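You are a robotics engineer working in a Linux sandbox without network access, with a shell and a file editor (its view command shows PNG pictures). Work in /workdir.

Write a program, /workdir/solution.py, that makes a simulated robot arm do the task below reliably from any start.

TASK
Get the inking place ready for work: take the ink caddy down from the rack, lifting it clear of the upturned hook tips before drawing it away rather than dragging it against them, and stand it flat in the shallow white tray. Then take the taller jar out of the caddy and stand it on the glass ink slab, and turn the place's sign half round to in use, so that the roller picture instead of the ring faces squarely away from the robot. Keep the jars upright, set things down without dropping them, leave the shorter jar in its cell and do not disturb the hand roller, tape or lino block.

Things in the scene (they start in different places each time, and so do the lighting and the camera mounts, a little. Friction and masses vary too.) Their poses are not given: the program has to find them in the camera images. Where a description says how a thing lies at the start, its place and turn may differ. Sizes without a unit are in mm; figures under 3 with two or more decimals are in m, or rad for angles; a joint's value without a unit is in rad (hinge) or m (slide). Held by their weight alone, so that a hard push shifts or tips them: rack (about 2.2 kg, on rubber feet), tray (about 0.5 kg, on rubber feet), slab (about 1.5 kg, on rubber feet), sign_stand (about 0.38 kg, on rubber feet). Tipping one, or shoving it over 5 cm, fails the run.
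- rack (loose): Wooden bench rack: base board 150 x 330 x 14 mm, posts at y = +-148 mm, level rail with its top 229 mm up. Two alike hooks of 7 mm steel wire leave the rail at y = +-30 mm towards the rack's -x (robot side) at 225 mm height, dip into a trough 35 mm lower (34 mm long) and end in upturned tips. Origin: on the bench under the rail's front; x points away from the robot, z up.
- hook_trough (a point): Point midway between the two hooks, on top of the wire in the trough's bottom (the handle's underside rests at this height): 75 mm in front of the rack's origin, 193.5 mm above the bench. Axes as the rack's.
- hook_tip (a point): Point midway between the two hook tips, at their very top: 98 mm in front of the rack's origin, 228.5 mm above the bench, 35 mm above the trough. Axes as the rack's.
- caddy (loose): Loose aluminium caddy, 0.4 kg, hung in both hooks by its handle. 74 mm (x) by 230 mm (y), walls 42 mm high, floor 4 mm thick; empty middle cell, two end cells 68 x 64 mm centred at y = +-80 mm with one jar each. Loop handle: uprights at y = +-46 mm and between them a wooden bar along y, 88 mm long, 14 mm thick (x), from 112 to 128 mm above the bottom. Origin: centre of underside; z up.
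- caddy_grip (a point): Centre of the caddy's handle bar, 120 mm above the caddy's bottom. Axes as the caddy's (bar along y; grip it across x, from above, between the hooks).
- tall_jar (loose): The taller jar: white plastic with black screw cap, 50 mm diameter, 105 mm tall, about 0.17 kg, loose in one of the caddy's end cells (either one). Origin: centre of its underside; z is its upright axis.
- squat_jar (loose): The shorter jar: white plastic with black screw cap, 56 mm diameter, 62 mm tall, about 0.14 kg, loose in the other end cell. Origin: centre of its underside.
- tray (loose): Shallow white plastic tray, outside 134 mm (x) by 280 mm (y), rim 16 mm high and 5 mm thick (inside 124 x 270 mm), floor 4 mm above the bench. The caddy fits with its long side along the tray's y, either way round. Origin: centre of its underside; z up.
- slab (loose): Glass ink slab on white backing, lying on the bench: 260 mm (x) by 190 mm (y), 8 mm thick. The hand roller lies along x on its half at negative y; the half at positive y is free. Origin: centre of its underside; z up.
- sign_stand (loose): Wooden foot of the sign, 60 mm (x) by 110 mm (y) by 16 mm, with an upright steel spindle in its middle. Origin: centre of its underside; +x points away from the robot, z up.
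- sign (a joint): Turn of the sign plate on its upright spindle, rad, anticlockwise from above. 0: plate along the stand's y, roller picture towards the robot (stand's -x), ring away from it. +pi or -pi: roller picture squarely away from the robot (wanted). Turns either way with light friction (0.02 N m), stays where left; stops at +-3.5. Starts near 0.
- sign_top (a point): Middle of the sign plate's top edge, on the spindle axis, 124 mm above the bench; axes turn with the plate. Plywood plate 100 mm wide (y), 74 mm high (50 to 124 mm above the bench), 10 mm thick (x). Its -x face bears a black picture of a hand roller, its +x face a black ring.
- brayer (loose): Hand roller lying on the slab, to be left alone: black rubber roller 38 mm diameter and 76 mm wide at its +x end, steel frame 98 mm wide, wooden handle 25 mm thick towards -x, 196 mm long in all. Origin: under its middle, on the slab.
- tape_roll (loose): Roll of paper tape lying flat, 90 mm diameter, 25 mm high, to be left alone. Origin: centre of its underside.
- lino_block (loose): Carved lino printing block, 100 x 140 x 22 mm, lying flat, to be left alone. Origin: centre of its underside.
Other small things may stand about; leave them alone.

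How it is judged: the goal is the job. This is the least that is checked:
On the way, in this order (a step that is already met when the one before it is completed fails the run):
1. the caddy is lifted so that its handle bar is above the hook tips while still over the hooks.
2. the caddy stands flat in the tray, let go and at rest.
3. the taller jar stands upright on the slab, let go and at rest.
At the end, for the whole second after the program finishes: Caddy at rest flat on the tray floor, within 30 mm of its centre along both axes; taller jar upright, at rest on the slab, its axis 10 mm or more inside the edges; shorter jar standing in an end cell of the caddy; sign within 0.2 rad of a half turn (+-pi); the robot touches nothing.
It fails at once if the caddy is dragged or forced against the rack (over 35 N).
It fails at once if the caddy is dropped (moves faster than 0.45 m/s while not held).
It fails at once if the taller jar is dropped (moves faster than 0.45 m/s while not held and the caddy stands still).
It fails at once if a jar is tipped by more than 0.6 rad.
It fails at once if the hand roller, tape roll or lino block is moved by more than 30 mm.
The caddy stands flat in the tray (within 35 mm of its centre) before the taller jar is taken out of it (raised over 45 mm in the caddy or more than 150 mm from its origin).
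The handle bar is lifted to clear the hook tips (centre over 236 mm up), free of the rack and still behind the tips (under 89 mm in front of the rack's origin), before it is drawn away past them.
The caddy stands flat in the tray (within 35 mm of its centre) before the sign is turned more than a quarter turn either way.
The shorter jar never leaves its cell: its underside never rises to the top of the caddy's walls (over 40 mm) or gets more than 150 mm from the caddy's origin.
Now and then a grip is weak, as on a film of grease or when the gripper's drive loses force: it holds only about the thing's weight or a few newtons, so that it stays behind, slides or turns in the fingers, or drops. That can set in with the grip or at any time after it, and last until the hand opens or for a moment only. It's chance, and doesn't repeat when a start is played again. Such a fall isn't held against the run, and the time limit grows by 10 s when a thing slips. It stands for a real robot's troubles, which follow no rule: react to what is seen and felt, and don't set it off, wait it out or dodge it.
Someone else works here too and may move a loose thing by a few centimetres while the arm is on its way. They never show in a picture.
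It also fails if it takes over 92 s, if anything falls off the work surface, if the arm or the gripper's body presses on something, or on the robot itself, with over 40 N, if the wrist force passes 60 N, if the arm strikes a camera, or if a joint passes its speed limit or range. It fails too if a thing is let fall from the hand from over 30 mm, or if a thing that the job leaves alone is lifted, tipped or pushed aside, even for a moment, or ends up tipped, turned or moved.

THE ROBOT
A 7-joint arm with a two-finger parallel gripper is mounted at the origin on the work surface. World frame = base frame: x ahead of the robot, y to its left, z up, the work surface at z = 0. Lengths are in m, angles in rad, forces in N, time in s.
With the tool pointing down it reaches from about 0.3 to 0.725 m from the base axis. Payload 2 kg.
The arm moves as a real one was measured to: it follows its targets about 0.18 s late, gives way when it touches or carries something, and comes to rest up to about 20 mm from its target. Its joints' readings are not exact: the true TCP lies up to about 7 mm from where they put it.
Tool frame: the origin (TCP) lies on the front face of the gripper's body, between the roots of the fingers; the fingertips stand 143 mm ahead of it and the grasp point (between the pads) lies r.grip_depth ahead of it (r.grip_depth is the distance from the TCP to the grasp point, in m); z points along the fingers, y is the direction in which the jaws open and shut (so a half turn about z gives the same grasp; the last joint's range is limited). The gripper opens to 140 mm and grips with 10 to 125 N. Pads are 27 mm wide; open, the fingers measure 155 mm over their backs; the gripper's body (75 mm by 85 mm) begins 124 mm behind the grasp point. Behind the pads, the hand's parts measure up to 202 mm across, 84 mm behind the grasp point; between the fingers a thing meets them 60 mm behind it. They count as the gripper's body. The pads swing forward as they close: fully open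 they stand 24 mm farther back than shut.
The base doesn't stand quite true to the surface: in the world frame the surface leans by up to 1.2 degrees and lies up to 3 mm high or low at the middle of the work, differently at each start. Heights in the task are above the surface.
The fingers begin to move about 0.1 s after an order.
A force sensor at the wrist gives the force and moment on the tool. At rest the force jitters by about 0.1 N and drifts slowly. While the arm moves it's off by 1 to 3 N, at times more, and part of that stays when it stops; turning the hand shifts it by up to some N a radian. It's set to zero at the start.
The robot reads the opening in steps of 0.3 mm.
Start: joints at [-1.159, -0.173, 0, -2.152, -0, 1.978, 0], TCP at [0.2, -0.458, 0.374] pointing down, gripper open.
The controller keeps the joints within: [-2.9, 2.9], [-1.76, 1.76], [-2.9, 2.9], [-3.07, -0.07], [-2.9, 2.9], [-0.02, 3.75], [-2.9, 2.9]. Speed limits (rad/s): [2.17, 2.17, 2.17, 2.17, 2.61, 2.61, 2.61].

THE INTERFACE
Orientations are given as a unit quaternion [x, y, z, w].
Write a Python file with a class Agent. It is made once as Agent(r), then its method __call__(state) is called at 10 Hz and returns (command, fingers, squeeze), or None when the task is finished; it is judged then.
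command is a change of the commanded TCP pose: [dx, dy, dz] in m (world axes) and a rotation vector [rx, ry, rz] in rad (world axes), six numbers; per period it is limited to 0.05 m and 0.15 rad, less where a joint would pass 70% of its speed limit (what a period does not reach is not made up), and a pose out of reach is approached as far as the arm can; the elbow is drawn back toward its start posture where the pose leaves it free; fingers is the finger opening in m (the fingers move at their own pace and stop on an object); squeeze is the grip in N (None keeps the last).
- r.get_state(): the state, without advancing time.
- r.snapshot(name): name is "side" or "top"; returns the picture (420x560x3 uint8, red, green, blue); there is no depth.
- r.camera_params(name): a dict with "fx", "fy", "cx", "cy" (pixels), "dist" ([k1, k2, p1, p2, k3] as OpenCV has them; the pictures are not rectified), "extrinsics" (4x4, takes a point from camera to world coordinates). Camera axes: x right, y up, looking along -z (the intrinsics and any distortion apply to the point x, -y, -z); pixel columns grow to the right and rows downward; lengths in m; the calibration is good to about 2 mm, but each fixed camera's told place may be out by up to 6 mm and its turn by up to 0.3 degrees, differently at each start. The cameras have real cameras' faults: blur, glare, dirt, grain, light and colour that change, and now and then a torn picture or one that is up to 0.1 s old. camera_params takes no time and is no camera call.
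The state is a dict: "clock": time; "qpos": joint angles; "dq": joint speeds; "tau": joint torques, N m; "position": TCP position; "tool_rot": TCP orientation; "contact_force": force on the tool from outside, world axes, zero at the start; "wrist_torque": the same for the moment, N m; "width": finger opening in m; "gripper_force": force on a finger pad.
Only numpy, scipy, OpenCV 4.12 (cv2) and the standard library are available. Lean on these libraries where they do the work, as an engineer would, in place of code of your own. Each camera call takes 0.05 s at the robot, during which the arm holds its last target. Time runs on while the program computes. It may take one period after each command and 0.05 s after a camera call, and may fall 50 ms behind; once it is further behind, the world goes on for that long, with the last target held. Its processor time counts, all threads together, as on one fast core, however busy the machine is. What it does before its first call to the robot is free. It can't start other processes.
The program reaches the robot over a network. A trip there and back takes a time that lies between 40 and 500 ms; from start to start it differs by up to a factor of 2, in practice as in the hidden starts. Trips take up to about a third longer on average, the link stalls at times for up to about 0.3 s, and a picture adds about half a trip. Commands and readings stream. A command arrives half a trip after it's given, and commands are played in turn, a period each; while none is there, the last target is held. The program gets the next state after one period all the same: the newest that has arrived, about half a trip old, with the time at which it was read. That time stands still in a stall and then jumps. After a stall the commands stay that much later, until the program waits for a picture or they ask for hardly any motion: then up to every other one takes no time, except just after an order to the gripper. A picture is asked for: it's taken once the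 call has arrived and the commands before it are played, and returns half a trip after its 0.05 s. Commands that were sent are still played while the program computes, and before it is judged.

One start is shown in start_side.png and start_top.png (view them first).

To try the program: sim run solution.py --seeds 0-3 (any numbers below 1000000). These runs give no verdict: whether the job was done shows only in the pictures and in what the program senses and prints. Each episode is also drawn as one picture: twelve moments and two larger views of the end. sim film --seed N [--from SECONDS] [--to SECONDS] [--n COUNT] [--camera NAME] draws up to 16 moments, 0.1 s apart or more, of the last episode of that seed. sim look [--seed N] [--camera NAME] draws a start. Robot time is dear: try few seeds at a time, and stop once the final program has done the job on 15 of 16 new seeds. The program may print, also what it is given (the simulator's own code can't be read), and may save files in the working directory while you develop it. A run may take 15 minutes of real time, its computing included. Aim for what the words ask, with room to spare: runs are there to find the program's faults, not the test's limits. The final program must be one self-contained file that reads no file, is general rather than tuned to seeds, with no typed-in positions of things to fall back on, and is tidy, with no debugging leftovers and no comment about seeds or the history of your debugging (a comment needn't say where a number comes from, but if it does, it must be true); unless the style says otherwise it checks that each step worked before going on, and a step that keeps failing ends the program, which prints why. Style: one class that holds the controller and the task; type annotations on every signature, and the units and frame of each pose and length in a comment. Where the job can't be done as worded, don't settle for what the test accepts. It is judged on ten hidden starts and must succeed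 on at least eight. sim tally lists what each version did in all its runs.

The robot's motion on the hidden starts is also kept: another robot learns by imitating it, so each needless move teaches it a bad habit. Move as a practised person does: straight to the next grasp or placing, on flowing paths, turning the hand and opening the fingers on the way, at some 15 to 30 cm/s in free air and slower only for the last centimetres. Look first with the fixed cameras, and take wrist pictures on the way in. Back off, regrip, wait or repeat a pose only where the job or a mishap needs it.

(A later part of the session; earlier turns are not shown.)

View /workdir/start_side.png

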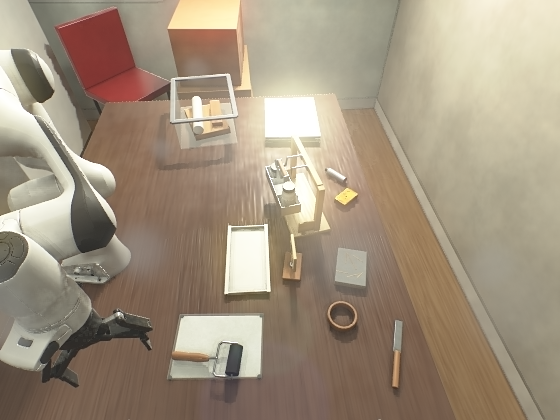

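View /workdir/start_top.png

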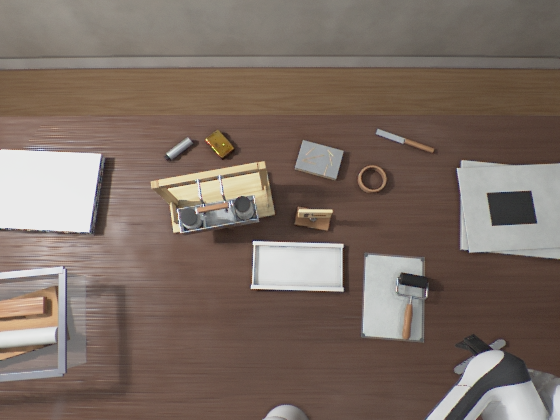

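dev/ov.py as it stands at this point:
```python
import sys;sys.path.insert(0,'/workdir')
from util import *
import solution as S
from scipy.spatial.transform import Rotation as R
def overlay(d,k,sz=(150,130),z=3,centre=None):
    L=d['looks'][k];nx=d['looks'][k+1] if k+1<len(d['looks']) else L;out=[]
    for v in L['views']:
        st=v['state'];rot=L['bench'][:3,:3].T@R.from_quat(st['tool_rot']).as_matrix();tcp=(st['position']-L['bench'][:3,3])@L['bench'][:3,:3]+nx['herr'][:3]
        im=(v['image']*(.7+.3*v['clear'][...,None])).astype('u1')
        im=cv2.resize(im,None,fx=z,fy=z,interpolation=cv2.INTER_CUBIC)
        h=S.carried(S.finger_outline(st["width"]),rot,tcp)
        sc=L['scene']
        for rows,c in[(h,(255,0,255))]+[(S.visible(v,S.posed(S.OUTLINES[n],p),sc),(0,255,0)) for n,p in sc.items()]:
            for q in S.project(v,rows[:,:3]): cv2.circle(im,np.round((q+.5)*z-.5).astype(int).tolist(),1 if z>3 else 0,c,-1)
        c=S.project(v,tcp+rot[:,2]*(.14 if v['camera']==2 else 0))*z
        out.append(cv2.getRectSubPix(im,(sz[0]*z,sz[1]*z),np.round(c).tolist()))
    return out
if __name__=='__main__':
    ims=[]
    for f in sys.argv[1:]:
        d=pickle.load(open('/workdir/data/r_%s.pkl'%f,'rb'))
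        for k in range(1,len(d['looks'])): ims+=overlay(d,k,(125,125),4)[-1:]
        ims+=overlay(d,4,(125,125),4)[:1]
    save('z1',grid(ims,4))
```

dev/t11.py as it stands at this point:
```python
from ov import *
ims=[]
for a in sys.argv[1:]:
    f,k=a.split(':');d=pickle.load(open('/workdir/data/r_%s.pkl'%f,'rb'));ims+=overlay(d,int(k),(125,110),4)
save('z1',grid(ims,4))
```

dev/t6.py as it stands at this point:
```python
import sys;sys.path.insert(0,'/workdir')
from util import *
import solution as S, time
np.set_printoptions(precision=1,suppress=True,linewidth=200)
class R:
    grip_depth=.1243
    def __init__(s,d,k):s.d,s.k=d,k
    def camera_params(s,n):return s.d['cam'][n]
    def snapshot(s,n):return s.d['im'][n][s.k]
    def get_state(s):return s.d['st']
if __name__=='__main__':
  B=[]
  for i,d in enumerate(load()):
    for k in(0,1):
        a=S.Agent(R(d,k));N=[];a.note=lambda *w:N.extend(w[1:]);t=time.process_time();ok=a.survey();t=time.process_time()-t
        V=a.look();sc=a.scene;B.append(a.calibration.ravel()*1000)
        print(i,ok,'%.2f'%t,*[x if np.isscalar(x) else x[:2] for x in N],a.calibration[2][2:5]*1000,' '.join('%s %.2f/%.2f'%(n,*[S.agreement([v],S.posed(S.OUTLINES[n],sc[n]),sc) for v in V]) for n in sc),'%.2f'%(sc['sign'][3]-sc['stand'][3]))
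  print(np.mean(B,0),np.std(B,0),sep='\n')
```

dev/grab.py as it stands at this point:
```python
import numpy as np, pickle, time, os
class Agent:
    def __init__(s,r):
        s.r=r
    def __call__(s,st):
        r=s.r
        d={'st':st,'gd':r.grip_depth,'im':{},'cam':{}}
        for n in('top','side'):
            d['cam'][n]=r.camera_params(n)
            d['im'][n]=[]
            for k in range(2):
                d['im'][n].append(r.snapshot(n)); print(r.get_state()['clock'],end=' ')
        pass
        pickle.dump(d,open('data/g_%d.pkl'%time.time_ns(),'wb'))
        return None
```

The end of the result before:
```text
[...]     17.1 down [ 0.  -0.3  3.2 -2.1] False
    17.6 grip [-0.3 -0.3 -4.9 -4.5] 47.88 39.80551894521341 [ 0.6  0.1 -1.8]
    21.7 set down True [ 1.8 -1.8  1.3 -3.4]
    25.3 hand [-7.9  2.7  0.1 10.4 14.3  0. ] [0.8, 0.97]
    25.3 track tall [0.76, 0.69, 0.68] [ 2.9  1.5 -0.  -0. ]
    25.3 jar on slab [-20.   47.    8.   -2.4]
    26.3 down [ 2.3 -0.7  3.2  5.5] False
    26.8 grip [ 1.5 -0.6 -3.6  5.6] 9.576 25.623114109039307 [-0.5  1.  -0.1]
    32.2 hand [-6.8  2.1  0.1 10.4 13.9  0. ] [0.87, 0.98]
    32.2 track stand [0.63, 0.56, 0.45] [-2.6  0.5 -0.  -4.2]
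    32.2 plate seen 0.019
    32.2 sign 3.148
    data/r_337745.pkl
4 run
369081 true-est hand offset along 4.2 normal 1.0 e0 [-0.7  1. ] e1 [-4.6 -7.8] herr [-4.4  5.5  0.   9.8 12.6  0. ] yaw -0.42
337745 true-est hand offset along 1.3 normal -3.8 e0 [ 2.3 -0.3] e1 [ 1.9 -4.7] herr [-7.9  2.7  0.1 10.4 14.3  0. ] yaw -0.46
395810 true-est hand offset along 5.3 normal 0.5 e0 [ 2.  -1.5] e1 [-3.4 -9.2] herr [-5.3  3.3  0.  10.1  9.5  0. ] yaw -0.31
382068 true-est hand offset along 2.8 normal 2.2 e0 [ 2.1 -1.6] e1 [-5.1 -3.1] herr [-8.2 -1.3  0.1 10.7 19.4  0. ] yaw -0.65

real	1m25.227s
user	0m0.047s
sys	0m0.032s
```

```bash
cd /workdir/dev; cat > t14.py <<'E'
from ov import *
ims=[];sd=[]
for f in sys.argv[1:]:
    d=pickle.load(open('/workdir/data/r_%s.pkl'%f,'rb'));L=d['looks'][1]
    for v in sorted(L['views'],key=lambda v:v['camera']):
        st=v['state'];rot=L['bench'][:3,:3].T@R.from_quat(st['tool_rot']).as_matrix();tcp=(st['position']-L['bench'][:3,3])@L['bench'][:3,:3]
        he=d['looks'][2]['herr'];tcp=tcp+[he[0],0,0];z=10
        c=S.project(v,tcp+rot@[0,0,.13]);o=np.round(c).astype(int)-20
        im=cv2.resize(v['image'][o[1]:o[1]+40,o[0]:o[0]+40],None,fx=z,fy=z,interpolation=cv2.INTER_CUBIC);im=(255*(im/255.)**.6).astype('u1')
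        for s in(1,-1):
            w=st['width']/2;P=np.array([[.0135,s*w,.09],[.0135,s*w,.1415],[.0135,s*(w+.0075),.1415],[.0135,s*(w+.0075),.09]])
            cv2.polylines(im,[np.round((S.project(v,P@rot.T+tcp)-o+.5)*z).astype('i4')],False,(255,0,255),1)
        (ims if v['camera']==1 else sd).append(im)
    print(f,d['looks'][2]['herr']*1000,tcp)
save('z1',grid(ims+sd,len(ims)))
E
python3 t14.py 351457 396758 358975 369081 325705; python3 t11.py 369081:6 369081:8; cp ../pics/z1.png ../pics/z2.png; python3 t14.py 351457 396758 358975 369081 325705 >/dev/null
```

View /workdir/pics/z1.png

View /workdir/pics/z2.png

```text
351457 [-7.07969427e+00 -3.93889400e-01 -5.08348084e-03  1.56965385e-03
  1.97495299e-02  4.22734402e-09] [0.48241407 0.42183287 0.399525  ]
396758 [-4.01215962e-01  1.95464374e+00  7.94603666e-02 -3.45589063e-01
 -2.20337964e-01 -7.03853822e-09] [0.53727326 0.35132729 0.39897956]
358975 [-2.82777059e+00 -4.45149190e+00 -1.51157785e-01  1.66669075e+00
  4.95703032e-01  6.68502737e-10] [0.50435025 0.36902788 0.40136106]
369081 [-4.52675372e+00  5.08600898e+00  7.01992529e-02  9.86707533e+00
  1.93008620e+01  9.30380369e-11] [0.53537448 0.33545571 0.3999887 ]
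325705 [-5.97440955e+00 -2.23015188e+00  5.20737720e-02  5.00051905e-01
  2.56246083e+00  3.23752791e-09] [0.49095989 0.33676933 0.39737777]
```

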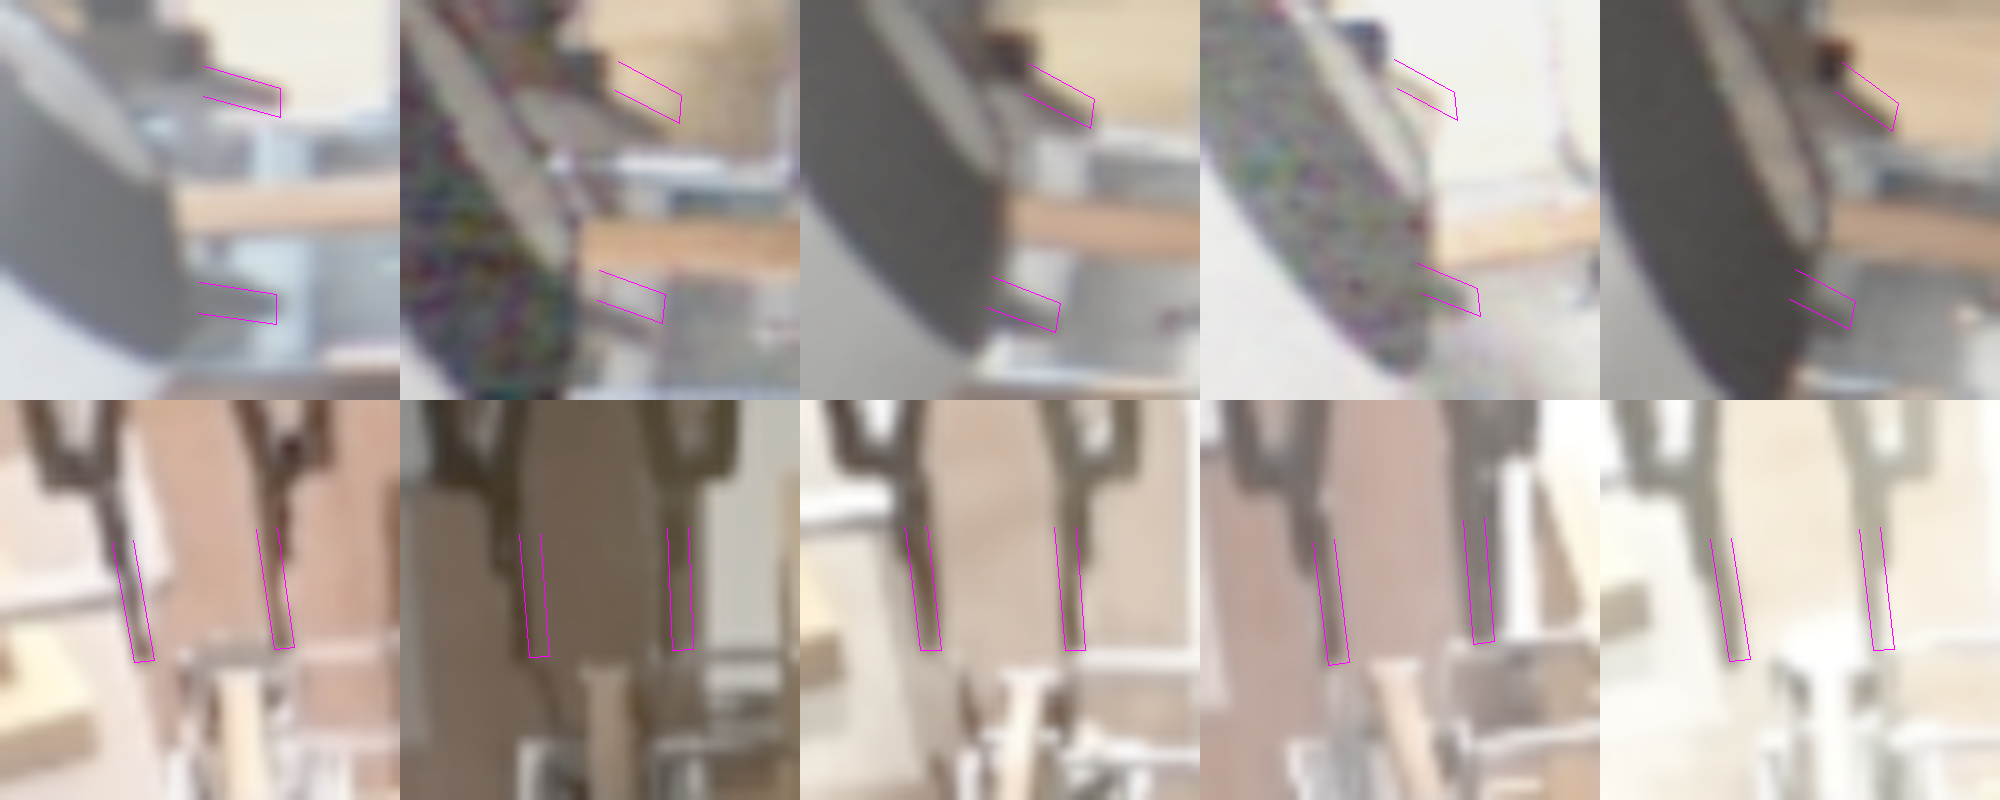

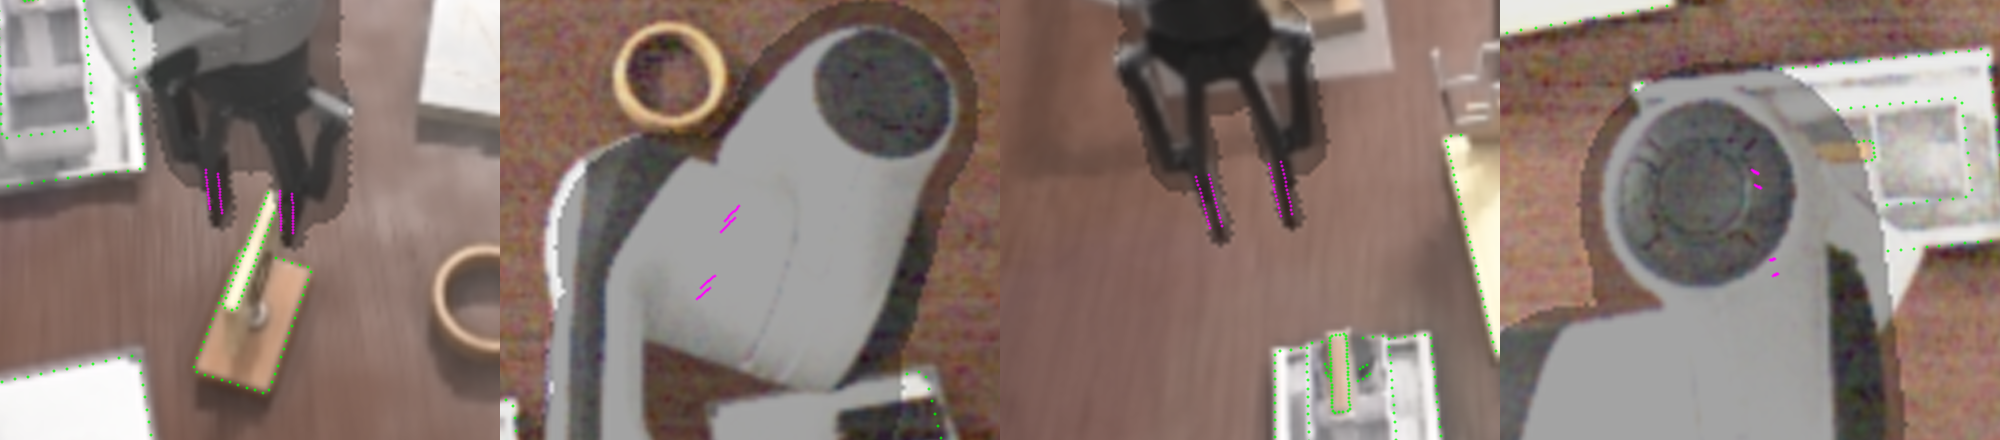

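```bash
cd /workdir/dev; python3 - <<'E'
from ov import *
d=pickle.load(open('/workdir/data/r_337745.pkl','rb'));a=[r[1] for r in d['raw'][:6]]
d=pickle.load(open('/workdir/data/r_369081.pkl','rb'));L=d['looks'][6]
for v in L['views']:
    c=S.project(v,L['scene']['tall'][:3]+[0,0,.1]);im=(v['image']*(.7+.3*v['clear'][...,None])).astype('u1')
    a.append(cv2.resize(cv2.getRectSubPix(im,(112,84),c.tolist()),None,fx=5,fy=5,interpolation=cv2.INTER_CUBIC))
save('z1',grid(a,4))
E
```

View /workdir/pics/z1.png

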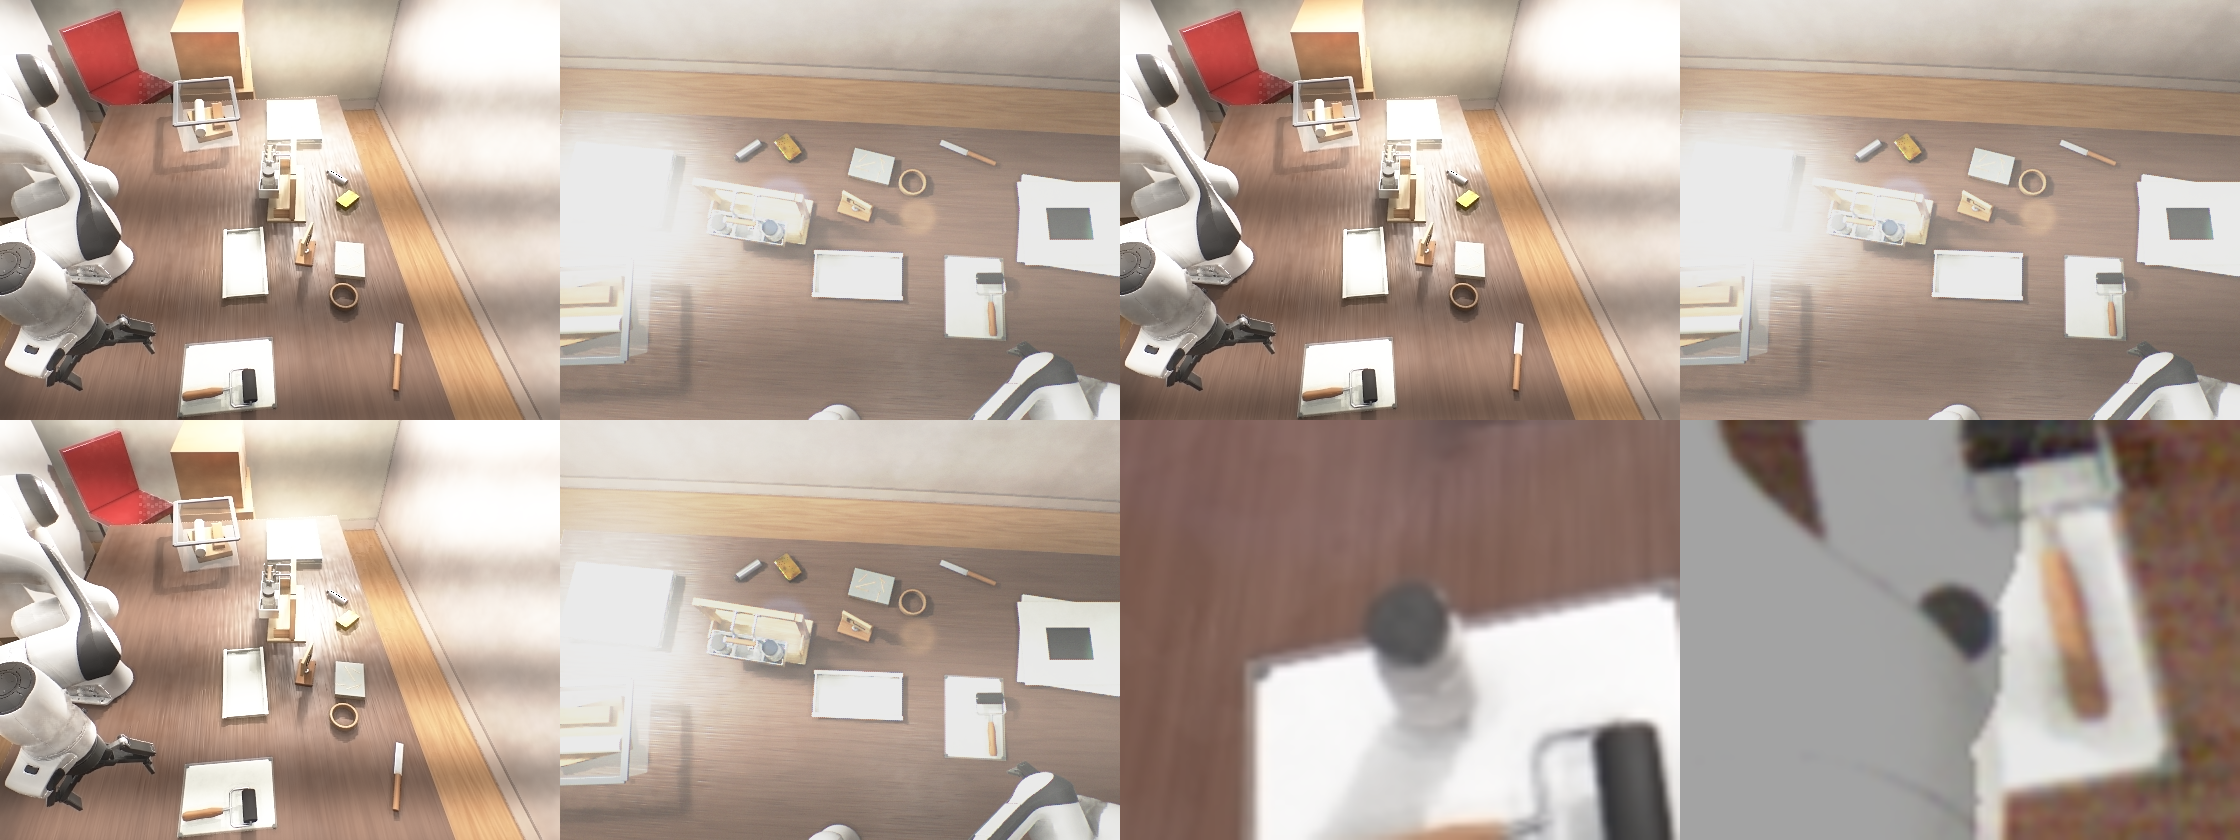

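```bash
cd /workdir; sed -i 's/for k in range(2)/for k in range(1)/' dev/grab.py; sim run dev/grab.py --seeds 100-139 | tail -1; cd dev; python3 - <<'E'
import pickle
d=pickle.load(open('/workdir/data/r_337745.pkl','rb'))
for k in range(2):
    pickle.dump(dict(st=d['raw'][0][2],cam=dict(top=d['cams'][0],side=d['cams'][1]),im={n:[im] for n,im,_ in d['raw'][2*k:2*k+2]}),open('/workdir/data/g_9%d.pkl'%k,'wb'))
E
cat > t15.py <<'E'
from t6 import *
from multiprocessing import Pool
D=load()
def job(i):
    d=D[i];a=S.Agent(R(d,0));N=[];a.note=lambda *w:N.extend(w[1:]);t=time.process_time();ok=a.survey();t=time.process_time()-t
    V=a.look();sc=a.scene;A=np.array([[S.agreement([v],S.posed(S.OUTLINES[n],sc[n]),sc) for v in V] for n in sc])
    im=V[1]['image'].astype('u1')
    for n,p in sc.items():
        for q in S.project(V[1],S.visible(V[1],S.posed(S.OUTLINES[n],p),sc)[:,:3]): cv2.circle(im,np.round(q).astype(int).tolist(),0,(0,255,0),-1)
    cv2.putText(im,str(i),(90,140),0,.7,(255,255,0),2)
    return ok,'%d %s %.2f jar %.2f/%.2f '%(i,ok,t,N[0],N[1])+' '.join('%s %.2f/%.2f'%(n,*x) for n,x in zip(sc,A))+' %s'%(S.relative(sc['rack'],sc['caddy'])*1e3),A,im[115:385,80:460],sc,N[0]-N[1],V[0]['image'].astype('u1')[115:385,100:480]
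O=Pool(4).map(job,range(len(D)))
bad=[o for o in O if not o[0] or o[2][:6].mean(1).min()<.58 or o[5]<.6]
for o in bad:print(o[1])
print(len(O),sum(o[0] for o in O),np.mean([o[2] for o in O],0).T*100)
if bad:save('z1',grid([x for o in bad[:15] for x in (o[3],o[6])],6))
pickle.dump([o[4] for o in O],open('scenes.pkl','wb'))
for n in('rack','tray','slab','stand'):P=np.array([o[4][n] for o in O if o[0]]);print(n,P.min(0)*1e3,P.max(0)*1e3)
E
OMP_NUM_THREADS=1 python3 t15.py
```

View /workdir/pics/z1.png

```text
40 run
4 True 0.86 jar 1.49/0.35 tray 0.90/0.92 slab 0.91/0.82 rack 0.53/0.75 stand 0.78/0.83 sign 0.83/0.79 caddy 0.24/0.83 tall 0.49/0.73 squat 0.67/0.75 [-74.4   0.5  81.5  -5.5]
11 True 0.82 jar 1.35/0.35 tray 0.92/0.93 slab 0.87/0.84 rack 0.43/0.87 stand 0.32/0.83 sign 0.66/0.82 caddy 0.35/0.84 tall 0.76/0.73 squat 0.31/0.54 [-78.    4.2  81.5  -0.4]
18 True 0.83 jar 1.31/0.28 tray 0.92/0.92 slab 0.85/0.86 rack 0.41/0.76 stand 0.83/0.84 sign 0.86/0.82 caddy 0.29/0.63 tall 0.39/0.63 squat 0.58/0.70 [-73.2  -2.4  81.5 -12.3]
22 True 0.81 jar 1.28/0.39 tray 0.64/0.92 slab 0.89/0.90 rack 0.68/0.89 stand 0.54/0.86 sign 0.83/0.78 caddy 0.22/0.76 tall 0.76/0.75 squat 0.21/0.46 [-76.9  -1.9  81.5   2.7]
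56 False 0.74 jar -0.18/-0.21 tray 0.90/0.89 slab 0.87/0.84 rack 0.26/0.13 stand 0.40/0.83 sign 0.64/0.73 caddy -0.04/0.19 tall 0.06/0.04 squat 0.00/0.02 [-53.7  -5.6  81.5 -54.9]
57 False 0.80 jar -0.17/-0.18 tray 0.90/0.89 slab 0.87/0.84 rack 0.26/0.12 stand 0.41/0.83 sign 0.62/0.73 caddy -0.05/0.19 tall 0.08/0.04 squat 0.01/0.03 [-53.6  -5.6  81.5 -56.5]
58 56 [[89.1 88.6 71.6 76.9 80.8 61.4 57.4 47.4]
 [91.9 84.1 79.3 81.8 78.4 77.9 65.  61.4]]
rack [ 548.5  158.7   -0.  -113.3] [697.  416.8   0.  200. ]
tray [ 383.6  -85.1    0.  -118. ] [562.5 187.    0.  121.2]
slab [ 376.3 -417.5    0.  -112.9] [ 626.8 -149.9    0.   120.2]
stand [ 545.4 -226.6   -0.  -522.4] [709.3  64.5   0.  576.1]
```

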